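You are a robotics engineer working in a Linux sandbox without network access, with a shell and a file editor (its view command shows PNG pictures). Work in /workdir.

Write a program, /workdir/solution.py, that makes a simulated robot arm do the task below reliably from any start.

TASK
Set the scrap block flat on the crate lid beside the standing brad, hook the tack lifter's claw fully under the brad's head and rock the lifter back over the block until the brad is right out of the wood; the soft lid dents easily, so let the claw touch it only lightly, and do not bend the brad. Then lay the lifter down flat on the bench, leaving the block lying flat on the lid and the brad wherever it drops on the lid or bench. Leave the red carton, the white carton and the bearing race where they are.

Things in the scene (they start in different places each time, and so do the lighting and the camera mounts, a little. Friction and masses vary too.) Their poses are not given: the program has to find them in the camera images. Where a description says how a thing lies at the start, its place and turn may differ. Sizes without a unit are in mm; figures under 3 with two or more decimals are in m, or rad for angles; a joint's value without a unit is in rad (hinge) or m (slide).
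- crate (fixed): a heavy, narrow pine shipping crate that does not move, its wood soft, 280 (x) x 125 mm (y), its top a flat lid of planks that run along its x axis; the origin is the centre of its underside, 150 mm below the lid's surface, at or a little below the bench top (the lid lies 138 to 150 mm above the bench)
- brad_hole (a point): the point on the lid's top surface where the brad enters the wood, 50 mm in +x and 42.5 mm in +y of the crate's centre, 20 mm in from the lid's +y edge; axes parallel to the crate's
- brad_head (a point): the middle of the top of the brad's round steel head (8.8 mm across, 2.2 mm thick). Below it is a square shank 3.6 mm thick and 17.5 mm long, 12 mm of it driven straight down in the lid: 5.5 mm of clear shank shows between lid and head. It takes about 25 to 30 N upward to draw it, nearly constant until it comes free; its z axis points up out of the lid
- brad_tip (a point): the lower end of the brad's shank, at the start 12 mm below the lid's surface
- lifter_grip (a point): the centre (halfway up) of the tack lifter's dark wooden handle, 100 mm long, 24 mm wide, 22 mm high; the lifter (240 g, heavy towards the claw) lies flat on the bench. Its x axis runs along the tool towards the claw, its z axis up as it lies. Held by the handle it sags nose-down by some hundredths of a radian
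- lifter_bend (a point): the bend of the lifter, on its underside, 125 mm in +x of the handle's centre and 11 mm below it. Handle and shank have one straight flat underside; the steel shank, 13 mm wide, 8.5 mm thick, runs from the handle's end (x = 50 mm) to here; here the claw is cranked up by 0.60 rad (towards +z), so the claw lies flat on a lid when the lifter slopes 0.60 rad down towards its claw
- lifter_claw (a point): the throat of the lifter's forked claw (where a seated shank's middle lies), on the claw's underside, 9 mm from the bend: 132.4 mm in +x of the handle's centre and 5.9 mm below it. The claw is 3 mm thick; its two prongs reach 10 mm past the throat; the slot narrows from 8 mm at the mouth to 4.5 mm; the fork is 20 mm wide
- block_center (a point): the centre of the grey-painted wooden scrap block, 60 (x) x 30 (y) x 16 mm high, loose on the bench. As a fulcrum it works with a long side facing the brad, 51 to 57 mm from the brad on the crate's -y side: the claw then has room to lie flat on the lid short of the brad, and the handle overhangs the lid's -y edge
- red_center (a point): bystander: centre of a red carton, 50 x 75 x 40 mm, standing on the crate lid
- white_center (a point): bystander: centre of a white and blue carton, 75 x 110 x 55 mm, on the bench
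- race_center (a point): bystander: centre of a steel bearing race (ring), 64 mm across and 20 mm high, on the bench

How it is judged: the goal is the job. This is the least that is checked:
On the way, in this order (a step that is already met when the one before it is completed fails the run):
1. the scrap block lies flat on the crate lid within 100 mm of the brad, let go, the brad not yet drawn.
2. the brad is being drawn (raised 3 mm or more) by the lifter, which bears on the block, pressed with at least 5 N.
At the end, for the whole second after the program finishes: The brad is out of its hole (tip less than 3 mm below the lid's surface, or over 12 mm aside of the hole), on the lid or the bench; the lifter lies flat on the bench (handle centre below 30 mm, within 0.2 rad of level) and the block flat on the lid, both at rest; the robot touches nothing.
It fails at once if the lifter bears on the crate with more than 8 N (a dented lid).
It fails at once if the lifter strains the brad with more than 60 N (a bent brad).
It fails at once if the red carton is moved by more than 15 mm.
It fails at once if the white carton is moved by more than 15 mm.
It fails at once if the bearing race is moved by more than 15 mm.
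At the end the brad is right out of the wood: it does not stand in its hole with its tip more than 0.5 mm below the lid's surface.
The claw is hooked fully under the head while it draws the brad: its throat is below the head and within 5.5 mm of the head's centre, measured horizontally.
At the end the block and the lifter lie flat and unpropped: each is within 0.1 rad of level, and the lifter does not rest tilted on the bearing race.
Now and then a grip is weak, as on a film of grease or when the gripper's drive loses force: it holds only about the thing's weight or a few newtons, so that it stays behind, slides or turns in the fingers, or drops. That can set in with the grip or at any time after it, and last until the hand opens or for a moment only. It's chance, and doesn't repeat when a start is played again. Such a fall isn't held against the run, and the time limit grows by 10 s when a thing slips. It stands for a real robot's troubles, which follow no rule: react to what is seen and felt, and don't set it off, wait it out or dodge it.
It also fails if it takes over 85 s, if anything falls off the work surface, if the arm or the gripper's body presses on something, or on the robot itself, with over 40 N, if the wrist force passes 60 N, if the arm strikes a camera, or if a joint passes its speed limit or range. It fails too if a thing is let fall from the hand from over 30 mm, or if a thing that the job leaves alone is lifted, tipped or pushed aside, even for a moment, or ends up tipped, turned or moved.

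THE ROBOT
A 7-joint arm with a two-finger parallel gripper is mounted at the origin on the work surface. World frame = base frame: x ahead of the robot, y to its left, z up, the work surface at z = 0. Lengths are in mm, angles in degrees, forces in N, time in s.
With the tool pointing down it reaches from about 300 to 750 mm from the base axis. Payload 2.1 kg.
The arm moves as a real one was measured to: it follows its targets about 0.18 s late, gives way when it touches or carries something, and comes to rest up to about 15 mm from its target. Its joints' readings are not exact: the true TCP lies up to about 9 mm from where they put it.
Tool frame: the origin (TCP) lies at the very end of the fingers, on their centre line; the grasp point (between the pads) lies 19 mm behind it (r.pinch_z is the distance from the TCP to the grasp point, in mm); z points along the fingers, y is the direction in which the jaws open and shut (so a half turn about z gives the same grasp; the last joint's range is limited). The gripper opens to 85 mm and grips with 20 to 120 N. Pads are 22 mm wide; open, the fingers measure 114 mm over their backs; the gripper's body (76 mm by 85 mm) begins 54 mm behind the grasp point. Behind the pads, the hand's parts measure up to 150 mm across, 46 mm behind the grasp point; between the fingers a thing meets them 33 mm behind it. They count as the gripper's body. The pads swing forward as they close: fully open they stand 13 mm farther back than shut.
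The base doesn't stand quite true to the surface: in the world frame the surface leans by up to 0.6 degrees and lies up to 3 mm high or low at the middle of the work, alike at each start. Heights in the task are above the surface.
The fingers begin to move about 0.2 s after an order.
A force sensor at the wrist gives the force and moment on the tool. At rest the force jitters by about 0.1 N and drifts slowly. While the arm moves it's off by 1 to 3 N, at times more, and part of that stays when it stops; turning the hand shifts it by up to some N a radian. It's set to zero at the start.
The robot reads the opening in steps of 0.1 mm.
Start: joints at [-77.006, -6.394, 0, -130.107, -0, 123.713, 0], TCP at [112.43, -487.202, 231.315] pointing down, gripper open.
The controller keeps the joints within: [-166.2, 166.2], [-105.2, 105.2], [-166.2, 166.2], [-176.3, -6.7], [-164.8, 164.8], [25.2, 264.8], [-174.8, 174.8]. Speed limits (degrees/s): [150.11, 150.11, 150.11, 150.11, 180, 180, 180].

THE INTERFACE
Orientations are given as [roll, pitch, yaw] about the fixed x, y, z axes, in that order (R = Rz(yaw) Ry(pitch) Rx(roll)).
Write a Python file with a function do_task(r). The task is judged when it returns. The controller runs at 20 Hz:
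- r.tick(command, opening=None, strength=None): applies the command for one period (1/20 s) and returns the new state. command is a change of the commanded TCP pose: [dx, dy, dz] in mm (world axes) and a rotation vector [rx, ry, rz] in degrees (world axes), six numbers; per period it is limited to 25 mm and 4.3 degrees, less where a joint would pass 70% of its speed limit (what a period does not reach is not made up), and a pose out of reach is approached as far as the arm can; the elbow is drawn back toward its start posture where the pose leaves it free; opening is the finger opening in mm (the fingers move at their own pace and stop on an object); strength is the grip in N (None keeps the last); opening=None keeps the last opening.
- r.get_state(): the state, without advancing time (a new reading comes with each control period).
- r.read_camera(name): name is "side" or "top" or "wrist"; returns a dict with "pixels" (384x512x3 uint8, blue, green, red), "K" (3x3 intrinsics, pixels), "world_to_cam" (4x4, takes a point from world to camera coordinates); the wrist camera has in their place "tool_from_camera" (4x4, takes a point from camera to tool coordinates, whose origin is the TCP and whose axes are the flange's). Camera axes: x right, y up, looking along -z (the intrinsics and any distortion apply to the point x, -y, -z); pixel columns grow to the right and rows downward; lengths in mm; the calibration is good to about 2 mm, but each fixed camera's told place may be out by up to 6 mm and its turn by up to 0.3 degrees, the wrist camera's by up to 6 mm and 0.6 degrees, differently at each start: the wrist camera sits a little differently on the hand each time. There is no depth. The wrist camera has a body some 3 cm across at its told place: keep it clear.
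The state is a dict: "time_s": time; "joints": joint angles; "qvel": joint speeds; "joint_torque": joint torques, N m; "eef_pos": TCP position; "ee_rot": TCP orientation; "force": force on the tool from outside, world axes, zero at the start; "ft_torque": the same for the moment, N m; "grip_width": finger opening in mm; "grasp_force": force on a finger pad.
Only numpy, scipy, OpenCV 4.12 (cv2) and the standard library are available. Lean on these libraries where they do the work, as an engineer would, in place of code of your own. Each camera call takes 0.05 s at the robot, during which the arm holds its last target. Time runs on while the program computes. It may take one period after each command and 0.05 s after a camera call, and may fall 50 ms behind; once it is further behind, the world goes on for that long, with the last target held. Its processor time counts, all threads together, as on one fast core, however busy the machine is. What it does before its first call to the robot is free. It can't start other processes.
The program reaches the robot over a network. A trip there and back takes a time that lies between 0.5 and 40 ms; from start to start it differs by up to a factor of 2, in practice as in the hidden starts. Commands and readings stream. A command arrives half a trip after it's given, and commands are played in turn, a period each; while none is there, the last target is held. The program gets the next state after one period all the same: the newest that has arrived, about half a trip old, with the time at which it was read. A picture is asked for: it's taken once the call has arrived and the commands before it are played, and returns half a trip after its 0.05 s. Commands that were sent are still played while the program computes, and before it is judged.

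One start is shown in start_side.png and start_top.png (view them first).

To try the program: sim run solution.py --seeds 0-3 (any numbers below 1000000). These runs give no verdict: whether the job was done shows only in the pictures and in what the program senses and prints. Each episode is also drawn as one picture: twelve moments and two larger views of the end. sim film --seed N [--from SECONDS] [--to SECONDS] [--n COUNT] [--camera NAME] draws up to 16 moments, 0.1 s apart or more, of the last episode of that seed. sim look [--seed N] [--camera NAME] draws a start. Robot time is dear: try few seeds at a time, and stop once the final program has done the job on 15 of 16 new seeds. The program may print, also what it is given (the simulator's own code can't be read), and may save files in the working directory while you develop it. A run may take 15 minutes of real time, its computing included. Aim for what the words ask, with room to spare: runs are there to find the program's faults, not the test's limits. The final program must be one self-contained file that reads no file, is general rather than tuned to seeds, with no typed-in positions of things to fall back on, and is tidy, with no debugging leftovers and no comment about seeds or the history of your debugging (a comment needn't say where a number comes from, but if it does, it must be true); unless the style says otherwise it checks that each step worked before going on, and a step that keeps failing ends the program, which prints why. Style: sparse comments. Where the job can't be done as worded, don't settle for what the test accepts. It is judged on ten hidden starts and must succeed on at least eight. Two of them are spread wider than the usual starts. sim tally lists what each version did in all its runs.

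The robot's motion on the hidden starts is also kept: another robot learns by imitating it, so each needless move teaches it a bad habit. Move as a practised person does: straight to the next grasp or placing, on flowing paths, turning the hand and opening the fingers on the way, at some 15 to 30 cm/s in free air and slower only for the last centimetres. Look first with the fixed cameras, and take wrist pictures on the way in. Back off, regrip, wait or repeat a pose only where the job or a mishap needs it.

View /workdir/start_side.png

View /workdir/start_top.png

```bash
cd /workdir; ls -la; sim --help; sim run --help; sim look --help; sim film --help; nproc; python3 -c "import cv2,scipy,numpy;print(cv2.__version__,scipy.__version__,numpy.__version__)"; python3 -c "import matplotlib"
```

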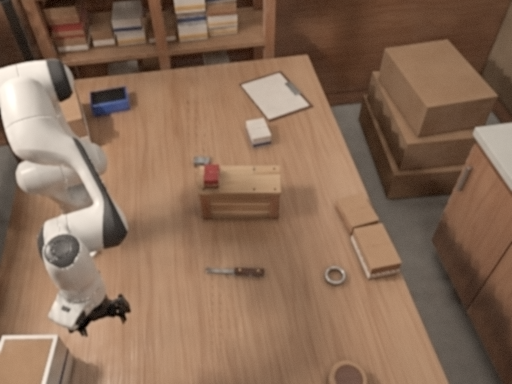

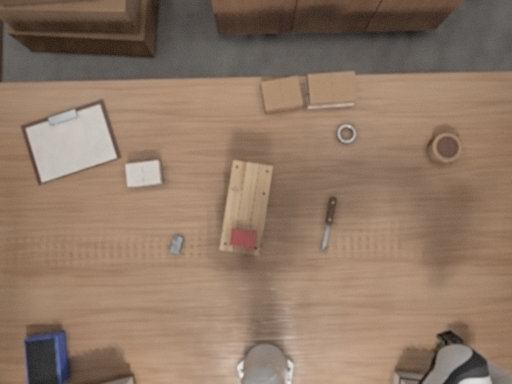

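```text
total 496
drwxr-xr-x  3 agent agent   4096 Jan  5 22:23 .
drwxr-xr-x 23 root  root    4096 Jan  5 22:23 ..
drwxr-xr-x  2 agent agent   4096 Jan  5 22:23 pics
-rw-r--r--  1 agent agent 251643 Jan  1  1970 start_side.png
-rw-r--r--  1 agent agent 238548 Jan  1  1970 start_top.png
usage: sim [-h] {run,look,film,tally} ...

positional arguments:
  {run,look,film,tally}

options:
  -h, --help            show this help message and exit
usage: sim run [-h] [--seeds SEEDS] [--film] program

positional arguments:
  program

options:
  -h, --help     show this help message and exit
  --seeds SEEDS
  --film
usage: sim look [-h] [--seed SEED] [--camera CAMERA]

options:
  -h, --help       show this help message and exit
  --seed SEED
  --camera CAMERA
usage: sim film [-h] [--seed SEED] [--from START] [--to STOP] [--n N]
                [--camera CAMERA]

options:
  -h, --help       show this help message and exit
  --seed SEED
  --from START
  --to STOP
  --n N
  --camera CAMERA
4
4.12.0 1.16.1 2.3.5
Traceback (most recent call last):
  File "<string>", line 1, in <module>
    import matplotlib
ModuleNotFoundError: No module named 'matplotlib'
```

```bash
cd /workdir; sim look --seed 1; sim look --seed 2 --camera wrist; sim look --seed 2 --camera top; ls -la pics; sim tally
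```

```text
picture: /workdir/pics/look_1.png
picture: /workdir/pics/look_2.png
picture: /workdir/pics/look_3.png
total 772
drwxr-xr-x 2 agent agent   4096 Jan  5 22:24 .
drwxr-xr-x 3 agent agent   4096 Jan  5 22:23 ..
-rw-r--r-- 1 agent agent 252685 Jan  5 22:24 look_1.png
-rw-r--r-- 1 agent agent 282984 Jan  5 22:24 look_2.png
-rw-r--r-- 1 agent agent 239927 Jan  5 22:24 look_3.png
no runs yet
```

View /workdir/pics/look_1.png

View /workdir/pics/look_2.png

View /workdir/pics/look_3.png

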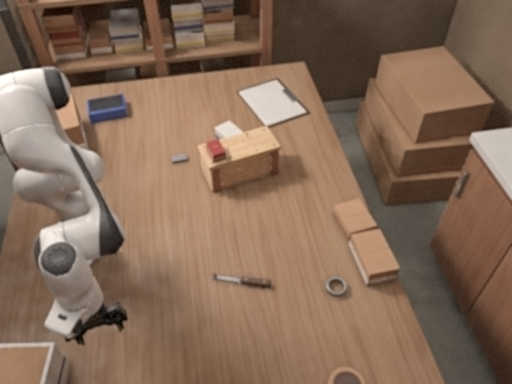

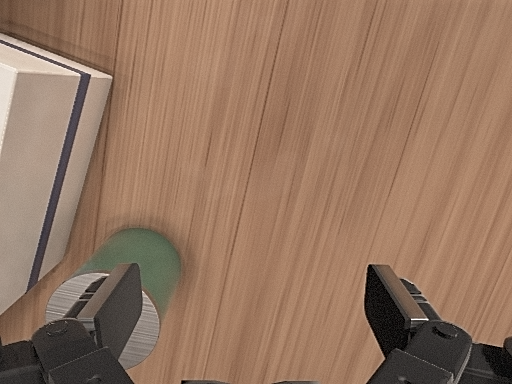

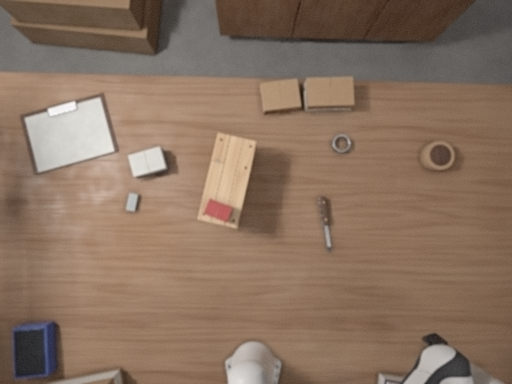

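```bash
cd /workdir; mkdir -p data; cat > grab.py <<'E'
import numpy as np, pickle, time, os
def do_task(r):
    d={n:r.read_camera(n) for n in ("top","side","wrist")}
    d['state']=r.get_state()
    key=int(abs(d['top']['world_to_cam'][0][3])*1000)%100000
    pickle.dump(d,open(f'/workdir/data/start_{key}.pkl','wb'))
    np.set_printoptions(precision=3,suppress=True)
    print('key',key,r.pinch_z,[a for a in dir(r) if a[0]!='_'])
    for n in ("top","side","wrist"):
        print(n,{k:v for k,v in d[n].items() if k!='pixels'})
    print(d['state'])
E
sim run grab.py --seeds 0-1; ls data pics
```

```text
seed 0: ran (1.47 s)
  peaks (forces smoothed over 0.04 s; joint_speed as a share of its limit): {'wrist_N': 0.06, 'joint_speed': 0.0}
  printed:
    key 2700 18.700000000000003 ['Unreachable', 'get_state', 'pinch_z', 'read_camera', 'tick']
    top {'K': array([[362.312,   0.   , 256.318],
           [  0.   , 362.312, 194.007],
           [  0.   ,   0.   ,   1.   ]]), 'world_to_cam': array([[   -0.007,    -1.   ,     0.002,     2.701],
           [    0.997,    -0.007,     0.08 ,  -578.022],
           [   -0.08 ,     0.002,     0.997, -1210.   ],
           [    0.   ,     0.   ,     0.   ,     1.   ]])}
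    side {'K': array([[488.296,   0.   , 249.662],
           [  0.   , 488.296, 195.949],
           [  0.   ,   0.   ,   1.   ]]), 'world_to_cam': array([[    0.99 ,    -0.142,     0.009,  -564.523],
           [    0.099,     0.733,     0.673,  -134.856],
           [   -0.102,    -0.665,     0.74 , -1686.753],
           [    0.   ,     0.   ,     0.   ,     1.   ]])}
    wrist {'K': array([[381.106,   0.   , 255.698],
           [  0.   , 381.106, 191.404],
           [  0.   ,   0.   ,   1.   ]]), 'tool_from_camera': array([[   0.001,   -0.962,   -0.273,  -70.5  ],
           [  -1.   ,   -0.   ,   -0.001,   -1.04 ],
           [   0.001,    0.273,   -0.962, -142.006],
           [   0.   ,    0.   ,    0.   ,    1.   ]])}
    {'time_s': 0.175, 'joints': array([ -77.005,   -6.459,    0.002, -130.069,    0.   ,  123.708,
              0.   ]), 'qvel': array([-0.014,  0.067, -0.006, -0.057,  0.003,  0.022,  0.173]), 'joint_torque': array([ -0.123, -26.61 ,  -0.217,  22.613,   0.646,   2.324,   0.189]), 'eef_pos': array([ 112.531, -487.56 ,  232.172]), 'ee_rot': array([-180.   ,   -0.098,  -77.004]), 'force': array([0.013, 0.111, 0.017]), 'ft_torque': array([ 0.003, -0.002,  0.   ]), 'grasp_force': 0.0, 'grip_width': 85.426}
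seed 1: ran (1.49 s)
  peaks (forces smoothed over 0.04 s; joint_speed as a share of its limit): {'wrist_N': 0.06, 'joint_speed': 0.0}
  printed:
    key 23216 18.700000000000003 ['Unreachable', 'get_state', 'pinch_z', 'read_camera', 'tick']
    top {'K': array([[362.312,   0.   , 256.318],
           [  0.   , 362.312, 194.007],
           [  0.   ,   0.   ,   1.   ]]), 'world_to_cam': array([[   -0.02 ,    -1.   ,    -0.002,    23.216],
           [    0.996,    -0.021,     0.089,  -571.846],
           [   -0.089,    -0.   ,     0.996, -1228.05 ],
           [    0.   ,     0.   ,     0.   ,     1.   ]])}
    side {'K': array([[488.296,   0.   , 249.662],
           [  0.   , 488.296, 195.949],
           [  0.   ,   0.   ,   1.   ]]), 'world_to_cam': array([[    0.985,    -0.169,    -0.015,  -556.8  ],
           [    0.136,     0.733,     0.666,  -160.61 ],
           [   -0.102,    -0.658,     0.746, -1689.744],
           [    0.   ,     0.   ,     0.   ,     1.   ]])}
    wrist {'K': array([[381.106,   0.   , 255.698],
           [  0.   , 381.106, 191.404],
           [  0.   ,   0.   ,   1.   ]]), 'tool_from_camera': array([[   0.001,   -0.962,   -0.273,  -70.5  ],
           [  -1.   ,   -0.   ,   -0.001,   -1.036],
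           [   0.001,    0.273,   -0.962, -142.012],
           [   0.   ,    0.   ,    0.   ,    1.   ]])}
    {'time_s': 0.1833, 'joints': array([ -77.006,   -6.459,    0.002, -130.069,    0.   ,  123.708,
              0.   ]), 'qvel': array([-0.15 , -0.043,  0.075,  0.042, -0.033,  0.1  , -0.062]), 'joint_torque': array([ -0.09 , -26.565,  -0.219,  22.629,   0.68 ,   2.328,   0.145]), 'eef_pos': array([ 112.53 , -487.563,  232.176]), 'ee_rot': array([180.   ,  -0.098, -77.004]), 'force': array([0.07 , 0.086, 0.042]), 'ft_torque': array([-0.004,  0.004, -0.005]), 'grasp_force': 0.0, 'grip_width': 85.426}
2 run
data:
start_23216.pkl
start_2700.pkl

pics:
look_1.png
look_2.png
look_3.png
```

```bash
cd /workdir; rm data/*; cat > grab.py <<'E'
import numpy as np, pickle
def do_task(r):
    d={n:r.read_camera(n) for n in ("top","side","wrist")}
    d['state']=r.get_state()
    key=int(abs(d['top']['world_to_cam'][0][3])*1000)%100000
    pickle.dump(d,open(f'/workdir/data/k{key}.pkl','wb'))
    print('key',key)
E
sim run grab.py --seeds 0-15 > out.txt; python3 - <<'E'
import re,os,pickle,cv2,numpy as np
t=open('out.txt').read()
ims=[]
for s,k in re.findall(r'seed (\d+):.*?key (\d+)',t,re.S):
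    os.rename(f'data/k{k}.pkl',f'data/start{s}.pkl')
    d=pickle.load(open(f'data/start{s}.pkl','rb'))
    ims.append(d['top']['pixels'][70:310,60:460])
    print(s,k,np.round(d['wrist']['tool_from_camera'][:3,3],2),np.linalg.inv(d['top']['world_to_cam'])[:3,3].round(),np.linalg.inv(d['side']['world_to_cam'])[:3,3].round())
cv2.imwrite('m.png',np.vstack([np.hstack(ims[i:i+4]) for i in range(0,16,4)]))
E
```

View /workdir/m.png

```text
0 2700 [ -70.5    -1.04 -142.01] [4.790e+02 1.000e+00 1.252e+03] [  400. -1104.  1343.]
1 23216 [ -70.5    -1.04 -142.01] [ 461.   11. 1274.] [  399. -1089.  1359.]
2 10458 [ -70.49   -1.03 -142.02] [ 472.   28. 1281.] [  396. -1086.  1381.]
3 12393 [ -70.5    -1.04 -142.01] [ 486.   12. 1280.] [  379. -1080.  1344.]
4 15274 [ -70.5    -1.04 -142.01] [ 4.640e+02 -1.000e+00  1.275e+03] [  414. -1117.  1373.]
5 9126 [ -70.49   -1.03 -142.01] [ 473.   23. 1264.] [  381. -1092.  1363.]
6 8398 [ -70.5    -1.04 -142.01] [ 500.   -3. 1266.] [  400. -1102.  1357.]
7 8010 [ -70.51   -1.04 -142.02] [ 460.    3. 1257.] [  382. -1107.  1363.]
8 26432 [ -70.49   -1.03 -142.02] [ 492.   20. 1270.] [  413. -1101.  1383.]
9 21460 [ -70.49   -1.03 -142.01] [ 472.   11. 1278.] [  413. -1087.  1366.]
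10 17142 [ -70.5    -1.04 -142.01] [ 499.    4. 1283.] [  414. -1083.  1381.]
11 24872 [ -70.5    -1.03 -142.02] [ 469.    4. 1284.] [  406. -1106.  1386.]
12 373 [ -70.49   -1.03 -142.01] [ 480.   20. 1266.] [  383. -1086.  1376.]
13 20258 [ -70.49   -1.03 -142.01] [ 497.    9. 1280.] [  387. -1098.  1374.]
14 10615 [ -70.49   -1.03 -142.01] [ 493.   11. 1271.] [  391. -1107.  1361.]
15 15702 [ -70.5    -1.03 -142.02] [ 469.   16. 1279.] [  394. -1092.  1373.]
```

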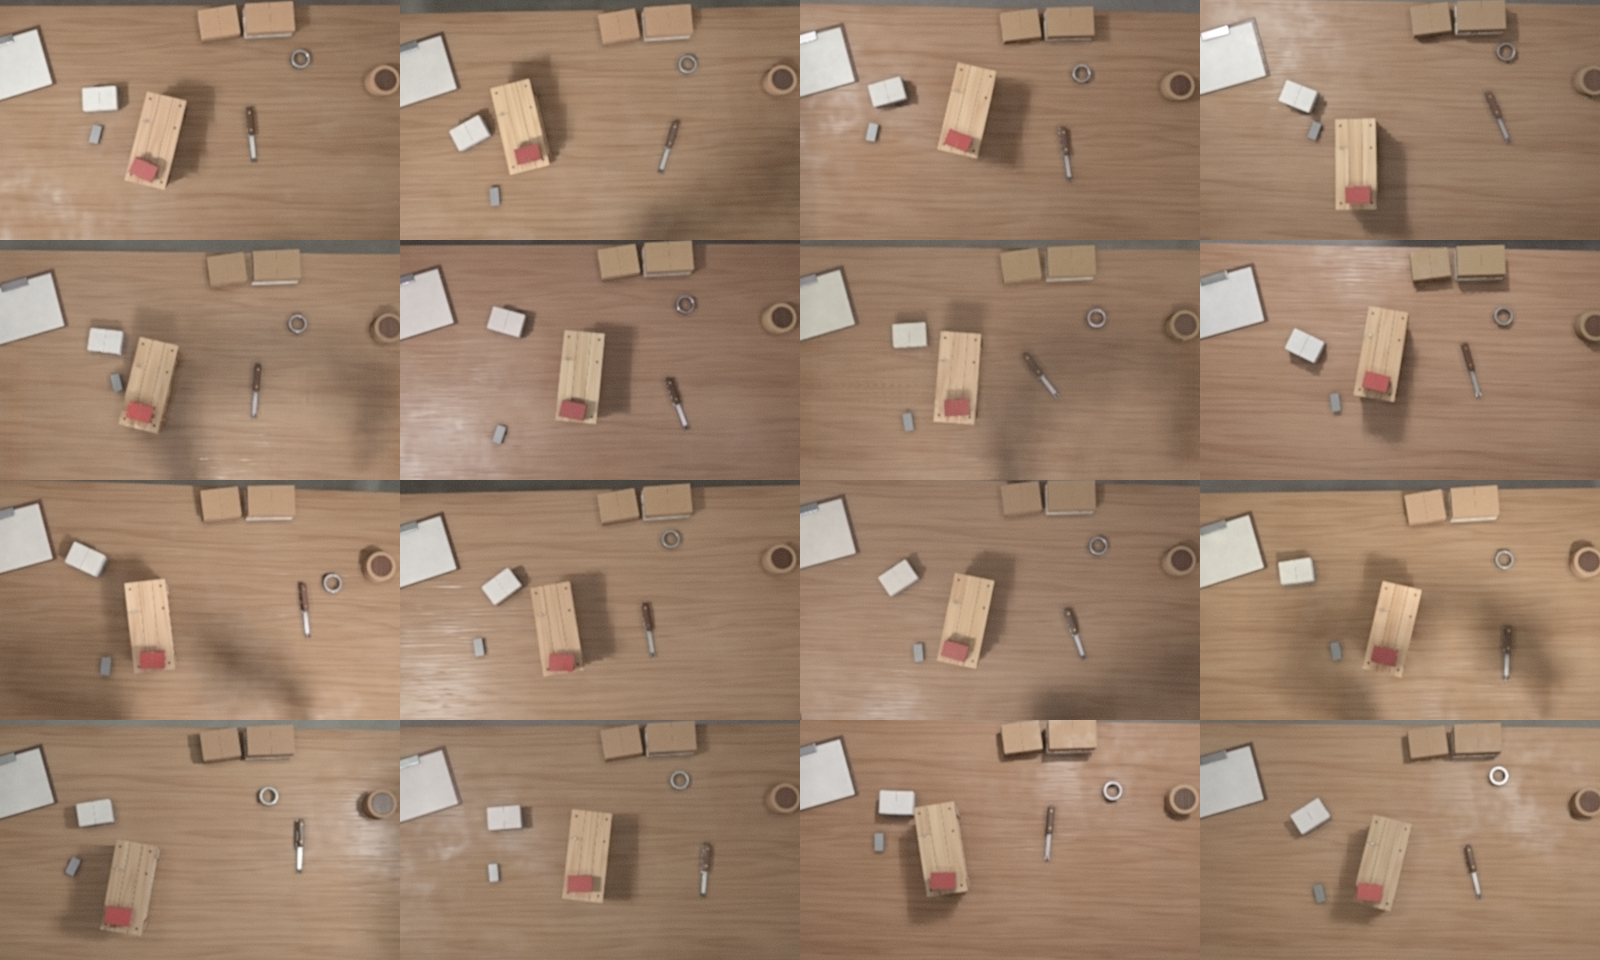

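```bash
cd /workdir; cat > u.py <<'E'
import numpy as np,cv2,pickle
def proj(K,T,P):
    c=P@T[:3,:3].T+T[:3,3]
    return np.stack([K[0,0]*c[...,0]/-c[...,2]+K[0,2],K[1,1]*-c[...,1]/-c[...,2]+K[1,2]],-1)
def ortho(c,z,x0,x1,y0,y1,s):
    X,Y=np.meshgrid(np.arange(x0,x1,s),np.arange(y1,y0,-s))
    uv=proj(c['K'],c['world_to_cam'],np.stack([X,Y,X*0+z],-1)).astype(np.float32)
    return cv2.remap(c['pixels'],uv[...,0],uv[...,1],cv2.INTER_CUBIC)
E
python3 - <<'E'
from u import *
rows=[]
for s in (4,3,12):
    d=pickle.load(open(f'data/start{s}.pkl','rb'))
    rows.append(np.vstack([ortho(d['top'],144,250,750,-200,350,1),ortho(d['side'],144,250,750,-200,350,1)]))
cv2.imwrite('m.png',np.hstack(rows))
E
```

View /workdir/m.png

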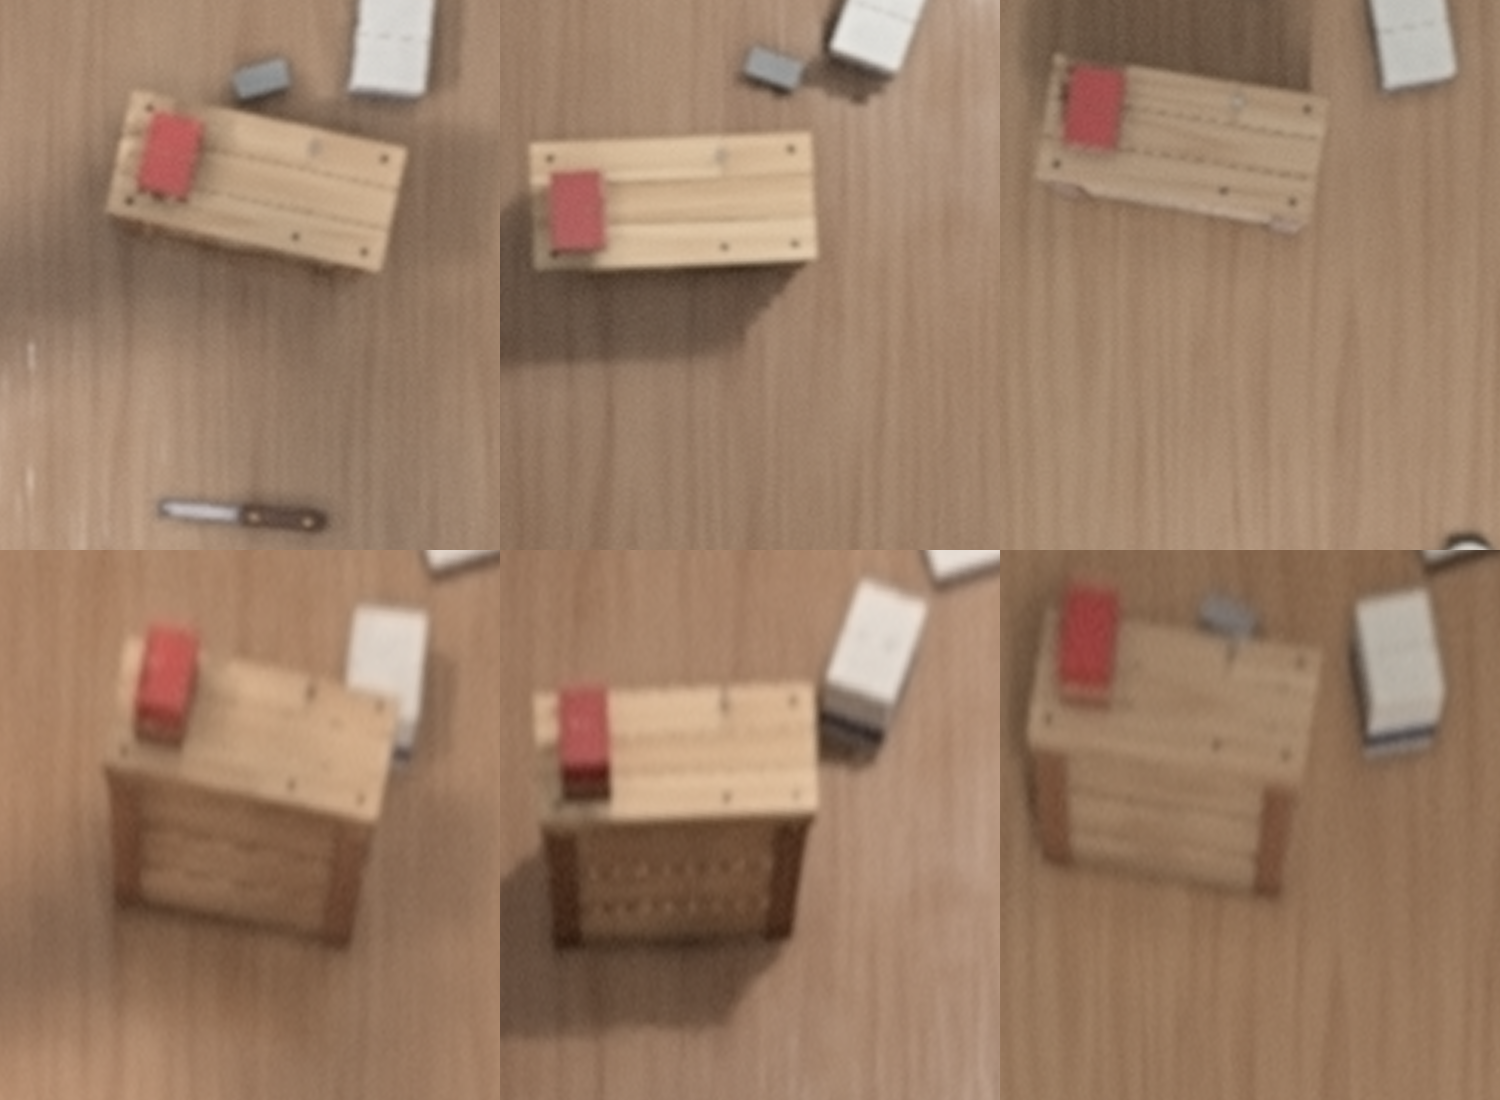

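```bash
cd /workdir; cat > p_base.py <<'E'
import cv2
import numpy as np
from scipy.interpolate import BSpline
from scipy.ndimage import gaussian_filter1d, map_coordinates
from scipy.optimize import least_squares, minimize
from scipy.spatial.transform import Rotation

cv2.setNumThreads(1)

DT = 0.05
X, Y, Z = np.eye(3)

LID_HALF = np.array([140.0, 62.5])
LID_HEIGHT = 144.0
HOLE_ON_LID = np.array([50.0, 42.5, 0.0])
HEAD_TOP, HEAD_RADIUS = 7.7, 4.4
BLOCK_HALF = np.array([30.0, 15.0, 8.0])
CRANK = 0.6
BEND = np.array([125.0, 0.0, -11.0])
CLAW_AXIS = np.array([np.cos(CRANK), 0.0, np.sin(CRANK)])
THROAT = BEND + 9 * CLAW_AXIS
TIPS = BEND + 19 * CLAW_AXIS


class Failed(Exception):
    """A step did not work."""


# ---------------------------------------------------------------- geometry

def rot(vector):
    return Rotation.from_rotvec(vector).as_matrix()


def rotvec(matrix):
    return Rotation.from_matrix(matrix).as_rotvec()


def pose(position=(0, 0, 0), rotation=np.eye(3)):
    T = np.eye(4)
    T[:3, :3], T[:3, 3] = rotation, position
    return T


def flat_pose(x, y, z, yaw):
    return pose((x, y, z), rot(yaw * Z))


def inv(T):
    return pose(-T[:3, :3].T @ T[:3, 3], T[:3, :3].T)


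def apply(T, points):
    return np.asarray(points, float) @ T[:3, :3].T + T[:3, 3]


def shifted(T, offset):
    return pose(T[:3, 3] + offset, T[:3, :3])


def yaw_of(T):
    return np.arctan2(T[1, 0], T[0, 0])


def difference(A, B):
    return np.r_[A[:3, 3] - B[:3, 3], rotvec(A[:3, :3] @ B[:3, :3].T)]


def moved(T, twist):
    return pose(T[:3, 3] + twist[:3], rot(twist[3:]) @ T[:3, :3])


LINKS = [(0, 333, 0), (0, 0, -1), (0, 316, 1), (82.5, 0, 1), (-82.5, 384, -1), (0, 0, 1), (88, 0, 1)]


def kinematics(q, tool_length):
    """TCP pose and Jacobian of a Franka-type arm."""
    T, frames = np.eye(4), []
    for (a, d, sa), angle in zip(LINKS, q):
        c, s, ca = np.cos(angle), np.sin(angle), 1 - abs(sa)
        T = T @ np.array([[c, -s, 0, a], [s * ca, c * ca, -sa, -d * sa], [s * sa, c * sa, ca, d * ca], [0, 0, 0, 1]])
        frames.append(T)
    T = shifted(T, tool_length * T[:3, 2])
    frames = np.array(frames)
    axes = frames[:, :3, 2]
    return T, np.vstack([np.cross(axes, T[:3, 3] - frames[:, :3, 3]).T, axes.T])


# ---------------------------------------------------------------- pictures

class View:
    def __init__(self, pixels, K, camera_pose):
        self.pixels, self.K, self.camera = pixels, np.asarray(K), camera_pose
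        self.to_camera = inv(camera_pose)

    def project(self, points):
        c = apply(self.to_camera, points)
        depth = np.maximum(-c[..., 2], 1.0)
        return np.stack([self.K[0, 2] + self.K[0, 0] * c[..., 0] / depth,
                         self.K[1, 2] - self.K[1, 1] * c[..., 1] / depth], -1)

    def ray(self, uv):
        d = np.array([(uv[0] - self.K[0, 2]) / self.K[0, 0], (self.K[1, 2] - uv[1]) / self.K[1, 1], -1.0])
        return self.camera[:3, :3] @ d / np.linalg.norm(d)

    def on_plane(self, uv, z):
        d = self.ray(uv)
        return self.camera[:3, 3] + d * (z - self.camera[2, 3]) / d[2]

    def rectify(self, frame, xs, ys):
        """Log colours of the picture on a grid in the x-y plane of a frame."""
        gx, gy = np.meshgrid(xs, ys)
        uv = self.project(apply(frame, np.stack([gx, gy, 0 * gx], -1))).astype(np.float32)
        flat = cv2.remap(self.pixels, uv[..., 0], uv[..., 1], cv2.INTER_LINEAR, borderMode=cv2.BORDER_REPLICATE)
        return np.log(flat.astype(np.float32) + 8)
E
cat > t1.py <<'E'
from p_base import *
import pickle
np.set_printoptions(precision=3,suppress=True)
d=pickle.load(open('data/start0.pkl','rb'));s=d['state']
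T,J=kinematics(np.radians(s['joints']),0);print(T,s['eef_pos'],apply(inv(T),s['eef_pos']),Rotation.from_matrix(T[:3,:3]).as_euler('xyz',degrees=True))
rows=[]
for k in (0,9,12,13):
    c=pickle.load(open(f'data/start{k}.pkl','rb'))['top']
    v=View(c['pixels'],c['K'],inv(c['world_to_cam']))
    L=v.rectify(pose((0,0,16)),np.arange(150,900,2.),np.arange(-600,600,2.))
    w=L[...,2]-L[...,0]; g=L[...,2]-L[...,1]; l=L.mean(2)
    rows.append(np.hstack([(w*350).T,((l-3.5)*120).T,(g*350).T]))
cv2.imwrite('m.png',np.vstack(rows).clip(0,255).astype(np.uint8))
ims=[pickle.load(open(f'data/start{k}.pkl','rb'))['wrist']['pixels'][224:] for k in range(15)]
cv2.imwrite('m2.png',np.vstack([np.hstack(ims[i:i+3]) for i in range(0,15,3)]))
E
python3 t1.py
```

View /workdir/m.png

View /workdir/m2.png

```text
[[   0.225   -0.974    0.     112.422]
 [  -0.974   -0.225   -0.002 -487.094]
 [   0.002   -0.      -1.     512.572]
 [   0.       0.       0.       1.   ]] [ 112.531 -487.56   232.172] [  0.   -0.  280.4] [-180.      -0.098  -77.004]
```

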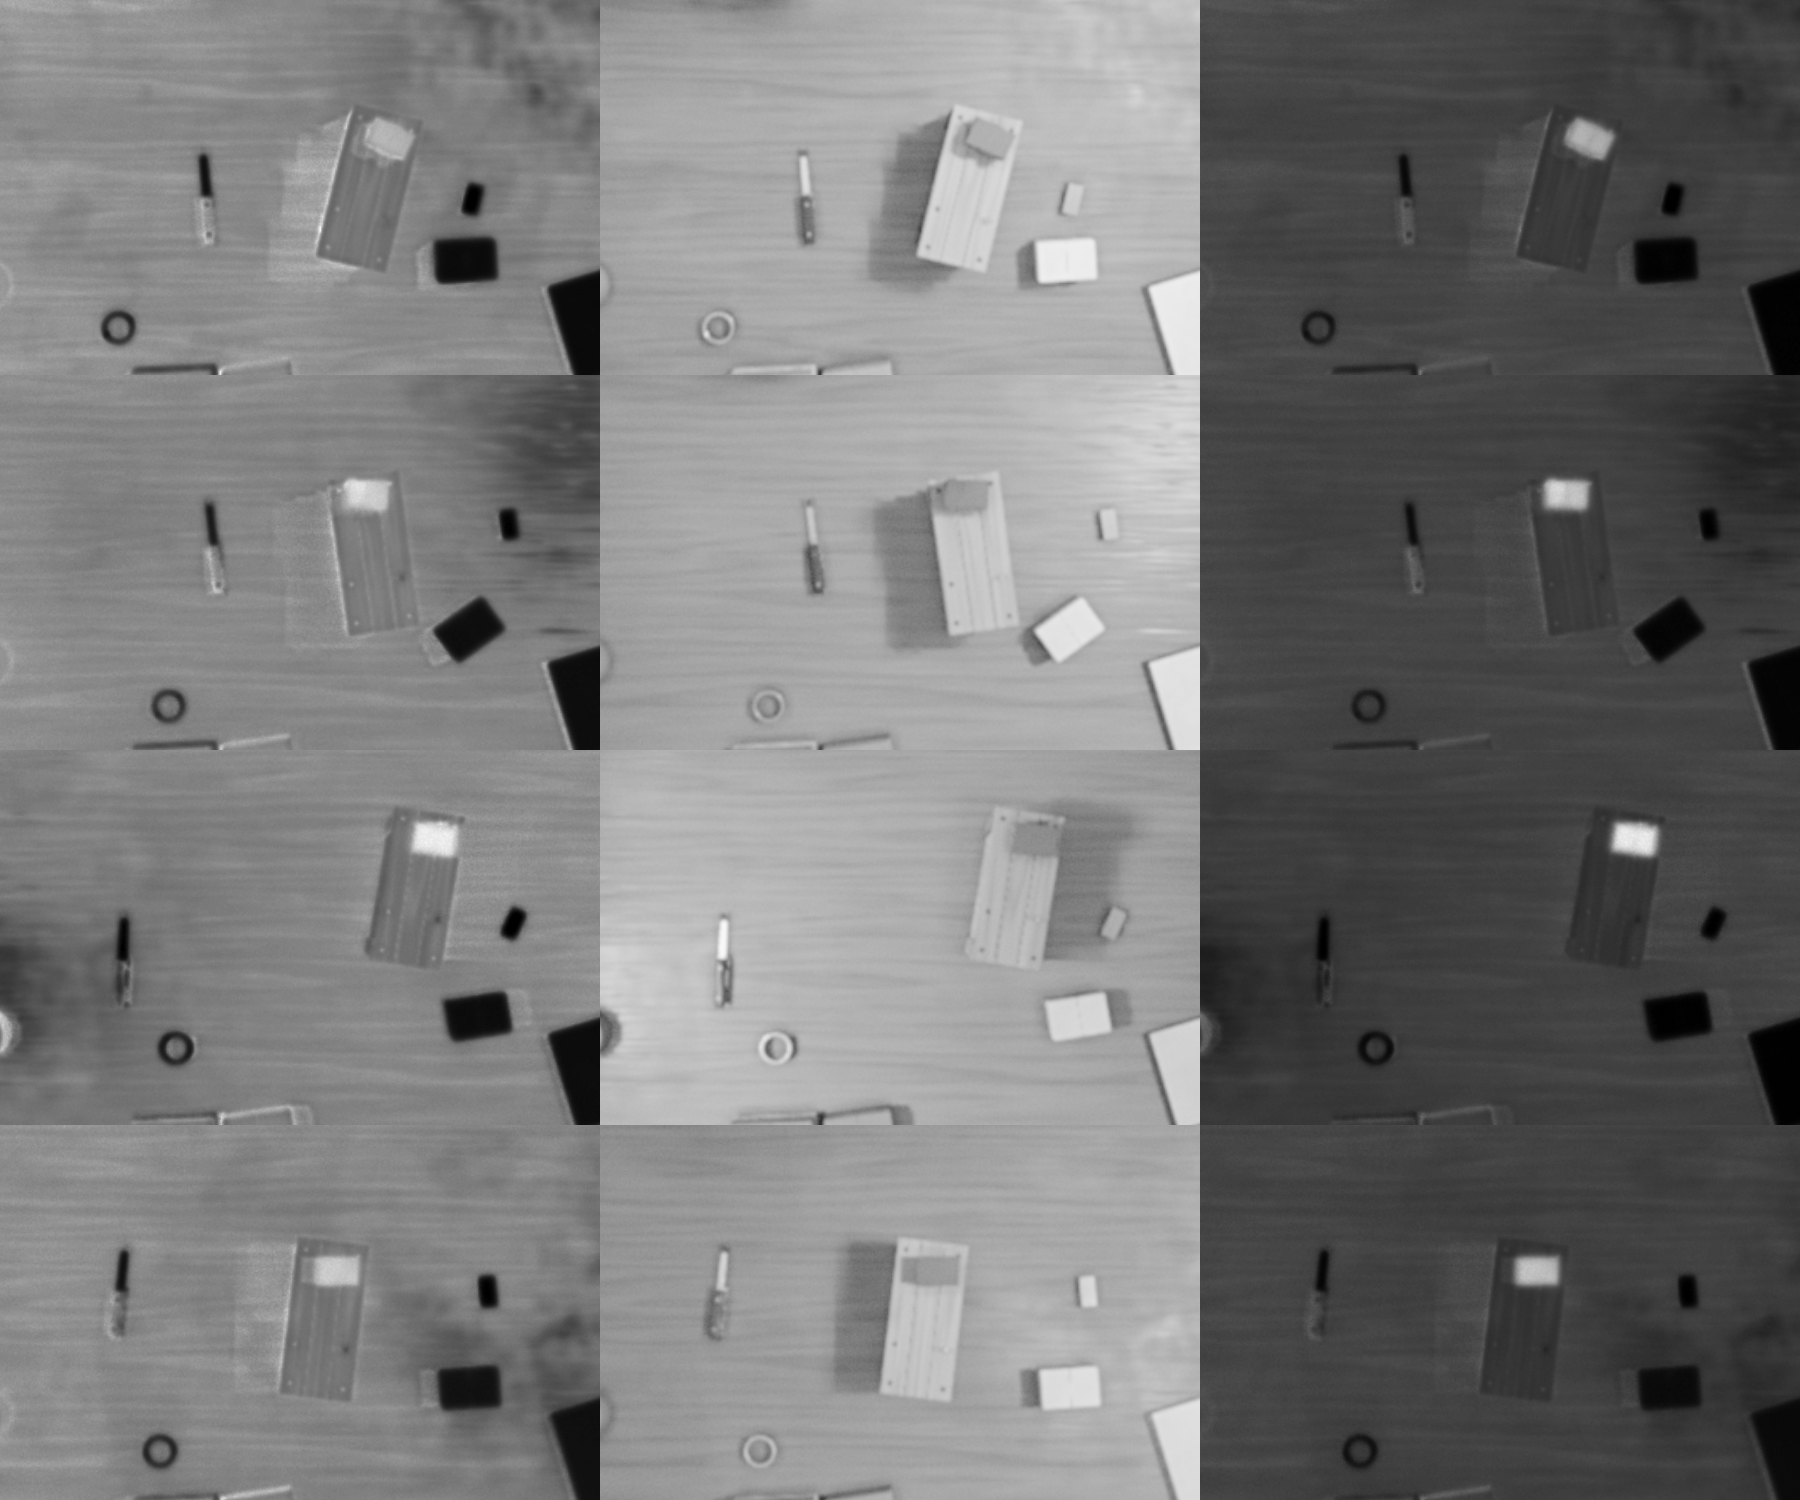

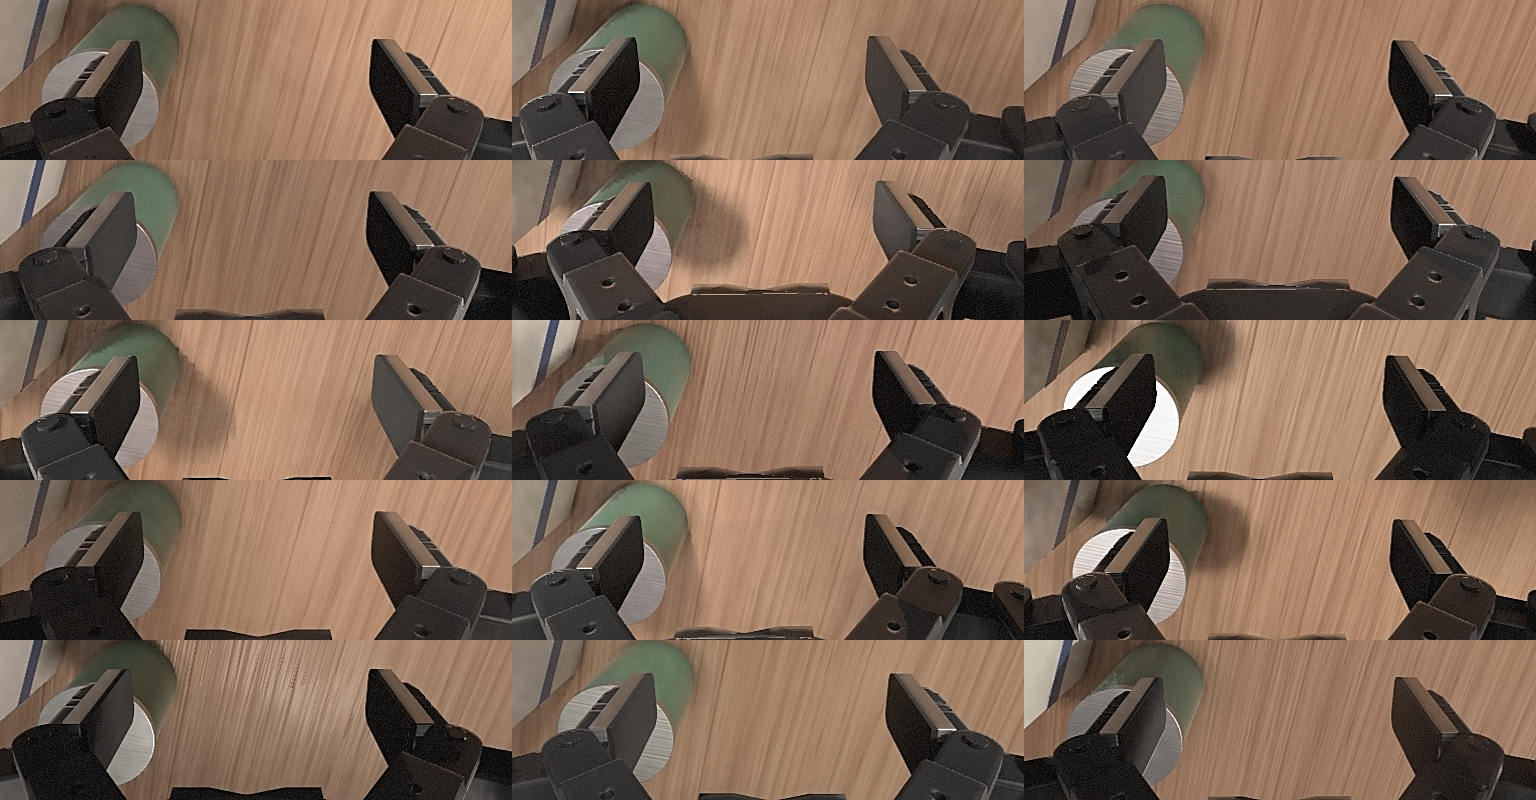

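```bash
cd /workdir; sed -i 's/def kinematics(q, tool_length)/def kinematics(q)/; s/tool_length \* T/TOOL_LENGTH * T/; s/^LINKS = .*/&\nTOOL_LENGTH = 280.4/' p_base.py
cat > p_top.py <<'E'
from p_base import *
#BEGIN
def warmth(log_colours):
    """High on wood, near zero on steel and grey paint, whatever the light."""
    return log_colours[..., 2] - log_colours[..., 0]


def grey_blobs(view, z):
    """Small grey things seen on a level plane: centre, long axis, length, width and contrast of each."""
    step = 2.5
    xs, ys = np.arange(150, 880, step), np.arange(-620, 620, step)
    warm = cv2.GaussianBlur(warmth(view.rectify(pose((0, 0, z)), xs, ys)), (0, 0), 0.8)
    wood = cv2.morphologyEx(warm, cv2.MORPH_CLOSE, np.ones((23, 23), np.uint8))
    depth = wood - warm
    peak = cv2.dilate(depth, np.ones((15, 15), np.uint8))
    count, labels, stats, _ = cv2.connectedComponentsWithStats(((depth > 0.12) & (depth > 0.6 * peak)).astype(np.uint8))
    blobs = []
    for i in range(1, count):
        left, top, width, height, area = stats[i]
        if 400 < area * step ** 2 < 3500:
            rows, cols = np.nonzero(labels[top:top + height, left:left + width] == i)
            points = np.c_[xs[cols + left], ys[rows + top]]
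            spread, axes = np.linalg.eigh(np.cov(points.T))
            blobs.append((points.mean(0), axes[:, 1], *np.sqrt(12 * spread[::-1]), depth[rows + top, cols + left].mean()))
    return blobs


def find_block(view, floor=0.0):
    def misfit(blob):
        return abs(blob[2] - 58) / 10 + abs(blob[3] - 28) / 5 + max(0, 0.3 - blob[4]) * 10

    best = min(grey_blobs(view, floor + 12), key=misfit, default=None)
    if best is None or misfit(best) > 4:
        raise Failed("the block is not in sight")
    return flat_pose(*best[0], floor + BLOCK_HALF[2], np.arctan(best[1][1] / (best[1][0] + 1e-9)))


def find_lifter(view):
    """The lifter is a grey strip with a dark strip in line with it."""
    best, best_score = None, 0.12
    along, across = np.arange(-70, 170, 2.0), np.arange(-26, 27, 2.0)
    core, flanks = abs(across) < 7, abs(across) > 17
    for centre, axis, length, width, _ in grey_blobs(view, 8):
        if not (55 < length < 230 and width < 26):
            continue
        for sign in (1, -1):
            for turn in np.linspace(-0.08, 0.08, 9):
                frame = flat_pose(*centre, 13, np.arctan2(sign * axis[1], sign * axis[0]) + turn) @ pose((-94, 0, 0))
                flat = view.rectify(frame, np.arange(-130, 230, 2.0), across)
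                contrast = flat[flanks].mean(0) - flat[core].mean(0)
                dark = np.correlate(np.clip(contrast.mean(1), -0.2, 0.6), (abs(along) < 50) / 50)
                grey = np.correlate(warmth(contrast), (abs(along - 94) < 44) / 44)
                score = np.where((dark > 0.05) & (grey > 0.08), 0.5 * dark + grey, 0)
                if score.max() > best_score:
                    best, best_score = frame @ pose((2.0 * score.argmax() - 60, 0, -2)), score.max()
    if best is None:
        raise Failed("the lifter is not in sight")
    return best


def find_lid(view):
    """Fits the lid's outline and nails around the red carton; the frame's origin is the middle of its top."""
    step = 2.0
    xs, ys = np.arange(150, 850, 4.0), np.arange(-500, 500, 4.0)
    flat = view.rectify(pose((0, 0, LID_HEIGHT + 40)), xs, ys)
    _, _, _, (col, row) = cv2.minMaxLoc(cv2.GaussianBlur(flat[..., 2] - 2 * flat[..., 1] + flat[..., 0], (0, 0), 5))
    best, best_score = None, -np.inf
    xs, ys = np.arange(-110, 310, step), np.arange(-130, 130, step)
    hx, hy = np.round(LID_HALF / step).astype(int)
    for yaw in np.radians(np.arange(-45, 45.1, 1.0)):
        frame = flat_pose(150 + 4.0 * col, -500 + 4.0 * row, LID_HEIGHT, yaw)
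        green = view.rectify(frame, xs, ys)[..., 1].copy()
        gx = cv2.blur(np.clip(cv2.Sobel(green, -1, 1, 0) / 8, -0.04, 0.04), (1, 2 * hy + 1))
        gy = cv2.blur(np.clip(cv2.Sobel(green, -1, 0, 1) / 8, -0.04, 0.04), (2 * hx + 1, 1))
        dots = np.clip(cv2.medianBlur(cv2.blur(green, (7, 7)), 5) - cv2.blur(green, (3, 3)), 0, 0.2)

        def at(image, dx, dy):
            return image[hy + dy:len(ys) - hy + dy, hx + dx:len(xs) - hx + dx]

        score = at(gx, -hx, 0) - at(gx, hx, 0) + at(gy, 0, -hy) - at(gy, 0, hy)
        score = score + 0.1 * sum(at(dots, *np.round(nail[:2] / step).astype(int)) for nail in NAILS)
        _, top, _, (i, j) = cv2.minMaxLoc(score)
        if top > best_score:
            best, best_score = frame @ pose((xs[i + hx], ys[j + hy], 0)), top
    if best_score < 0.06:
        raise Failed("the crate is not in sight")
    return best
E
sed -i 's/^HEAD_TOP.*/NAILS = np.array([(120, 42.5, 0), (120, -42.5, 0), (50, -42.5, 0), (-120, 42.5, 0), (-120, -42.5, 0)])\n&/' p_base.py
cat > t2.py <<'E'
from p_top import *
import pickle,time,glob
np.set_printoptions(precision=1,suppress=True)
def ik(T,q):
    q=q.copy();q0=q.copy()
    for i in range(200):
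        A,J=kinematics(q);e=difference(T,A);e[:3]/=1000;J[:3]/=1000
        J[:,2]*=.3
        d=J.T@np.linalg.solve(J@J.T+1e-4*np.eye(6),e);d[2]*=.3;q+=d*min(1,.2/abs(d).max())
    return np.degrees(q),np.linalg.norm(e[:3])*1000
ims=[];acc=[]
for k in range(16):
    d=pickle.load(open(f'data/start{k}.pkl','rb'));c=d['top']
    v=View(c['pixels'],c['K'],inv(c['world_to_cam']))
    t=time.time();b=find_block(v);l=find_lifter(v);C=find_lid(v);t=time.time()-t
    print(k,round(t,2),*[np.r_[T[:2,3],np.degrees(yaw_of(T))] for T in (b,l,C)],apply(inv(C),b[:3,3])[:2],end=' ')
    for th in (0,.2,.35,.5,.6):
        q,e=ik(l@pose((35,0,0),rot(Y*(np.pi-th))),np.radians(d['state']['joints']));print(round(q[3]),round(e),end=' | ')
    print()
    f=lambda T,xs,ys:np.exp(v.rectify(T,xs,ys))-8
    a=f(C,np.arange(-160,160),np.arange(80,-80,-1));acc.append(a)
    ims.append(np.vstack([a,np.hstack([f(l,np.arange(-70,170),np.arange(30,-30,-1)),f(b,np.arange(-40,40),np.arange(30,-30,-1))])]))
cv2.imwrite('m.png',np.vstack([np.hstack(ims[i:i+4]) for i in range(0,16,4)]+[cv2.resize(np.mean(acc,0),None,fx=4,fy=4)]).clip(0,255).astype(np.uint8))
E
python3 t2.py
```

View /workdir/m.png

```text
0 0.2 [548.4 345.5 -12.8] [ 591.7 -190.2 -178.9] [520.4 122.1 -14. ] [-26.8 223.6] -119 0 | -106 0 | -95 0 | -81 0 | -71 0 | 
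1 0.17 [332.2 367.4   4.7] [ 538.1 -253.9  160.2] [561.4 250.4  13. ] [-197.   165.6] -125 0 | -112 0 | -101 0 | -89 0 | -79 0 | 
2 0.16 [545.8 430.1  -8.5] [ 525.6 -247.4 -176. ] [613.8  94.8 -12. ] [-136.2  313.9] -127 0 | -116 0 | -107 0 | -96 0 | -88 0 | 
3 0.17 [527.7 313.3 -16.9] [ 631.5 -309.2 -155.1] [423.7 147.3   2. ] [109.8 162.3] -95 0 | -84 0 | -74 0 | -60 0 | -46 0 | 
4 0.18 [516.3 302.7  16.9] [ 541.7 -185.   176.8] [505.3 166.2 -12. ] [-17.6 135.8] -129 0 | -118 0 | -107 0 | -96 0 | -88 0 | 
5 0.17 [332.7 335.9 -18.3] [ 473.2 -265.1 -164.5] [519.8  51.4  -7. ] [-220.4  259.5] -134 0 | -125 0 | -118 0 | -110 0 | -104 0 | 
6 0.18 [378.7 299.9   9.7] [ 583.8 -126.  -143. ] [530.5 117.9  -5. ] [-167.1  168. ] -122 0 | -113 0 | -105 0 | -97 0 | -91 0 | 
7 0.17 [440.5 230.8  10.5] [ 607.  -220.  -163.2] [597.4  69.2  -8. ] [-177.9  138.2] -112 0 | -100 0 | -90 0 | -78 0 | -68 0 | 
8 0.18 [351.5 294.5  -3.4] [ 609.7 -381.3 -169.7] [493.3 132.5   8. ] [-117.9  180.1] -92 0 | -78 0 | -64 0 | -38 0 | -29 21 | 
9 0.17 [448.4 418.6   9.2] [ 538.4 -173.8 -176.8] [502.5 130.9   7. ] [-18.7 292.2] -130 0 | -119 0 | -109 0 | -99 0 | -91 0 | 
10 0.18 [375.6 265.5   5.2] [ 501.9 -269.1 -163.4] [492.4  92.2 -11. ] [-147.7  147.8] -128 0 | -119 0 | -112 0 | -103 0 | -97 0 | 
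11 0.17 [412.9 234.6  11.4] [ 452.  -360.2  179. ] [486.4  30.8 -14. ] [-120.6  180. ] -127 0 | -117 0 | -108 0 | -99 0 | -92 0 | 
12 0.2 [496.5 427.3 -25.9] [ 620.1 -352.9 -177.6] [431.  210.4  -9. ] [ 30.7 224.4] -95 0 | -79 0 | -63 0 | -27 1 | -31 28 | 
13 0.17 [482.4 376.    5.1] [ 532.  -372.5  170.7] [534.   44.1  -8. ] [-97.3 321.5] -112 0 | -99 0 | -87 0 | -73 0 | -60 0 | 
14 0.17 [548.8 410.2   1.9] [ 641.  -176.3 -179.5] [526.9 175.   10. ] [ 62.5 227.7] -109 0 | -94 0 | -81 0 | -63 0 | -43 0 | 
15 0.2 [389.  290.8  15. ] [ 519.5 -225.7 -161.9] [495.9  66.8 -13. ] [-154.5  194.2] -129 0 | -120 0 | -112 0 | -103 0 | -97 0 |
```

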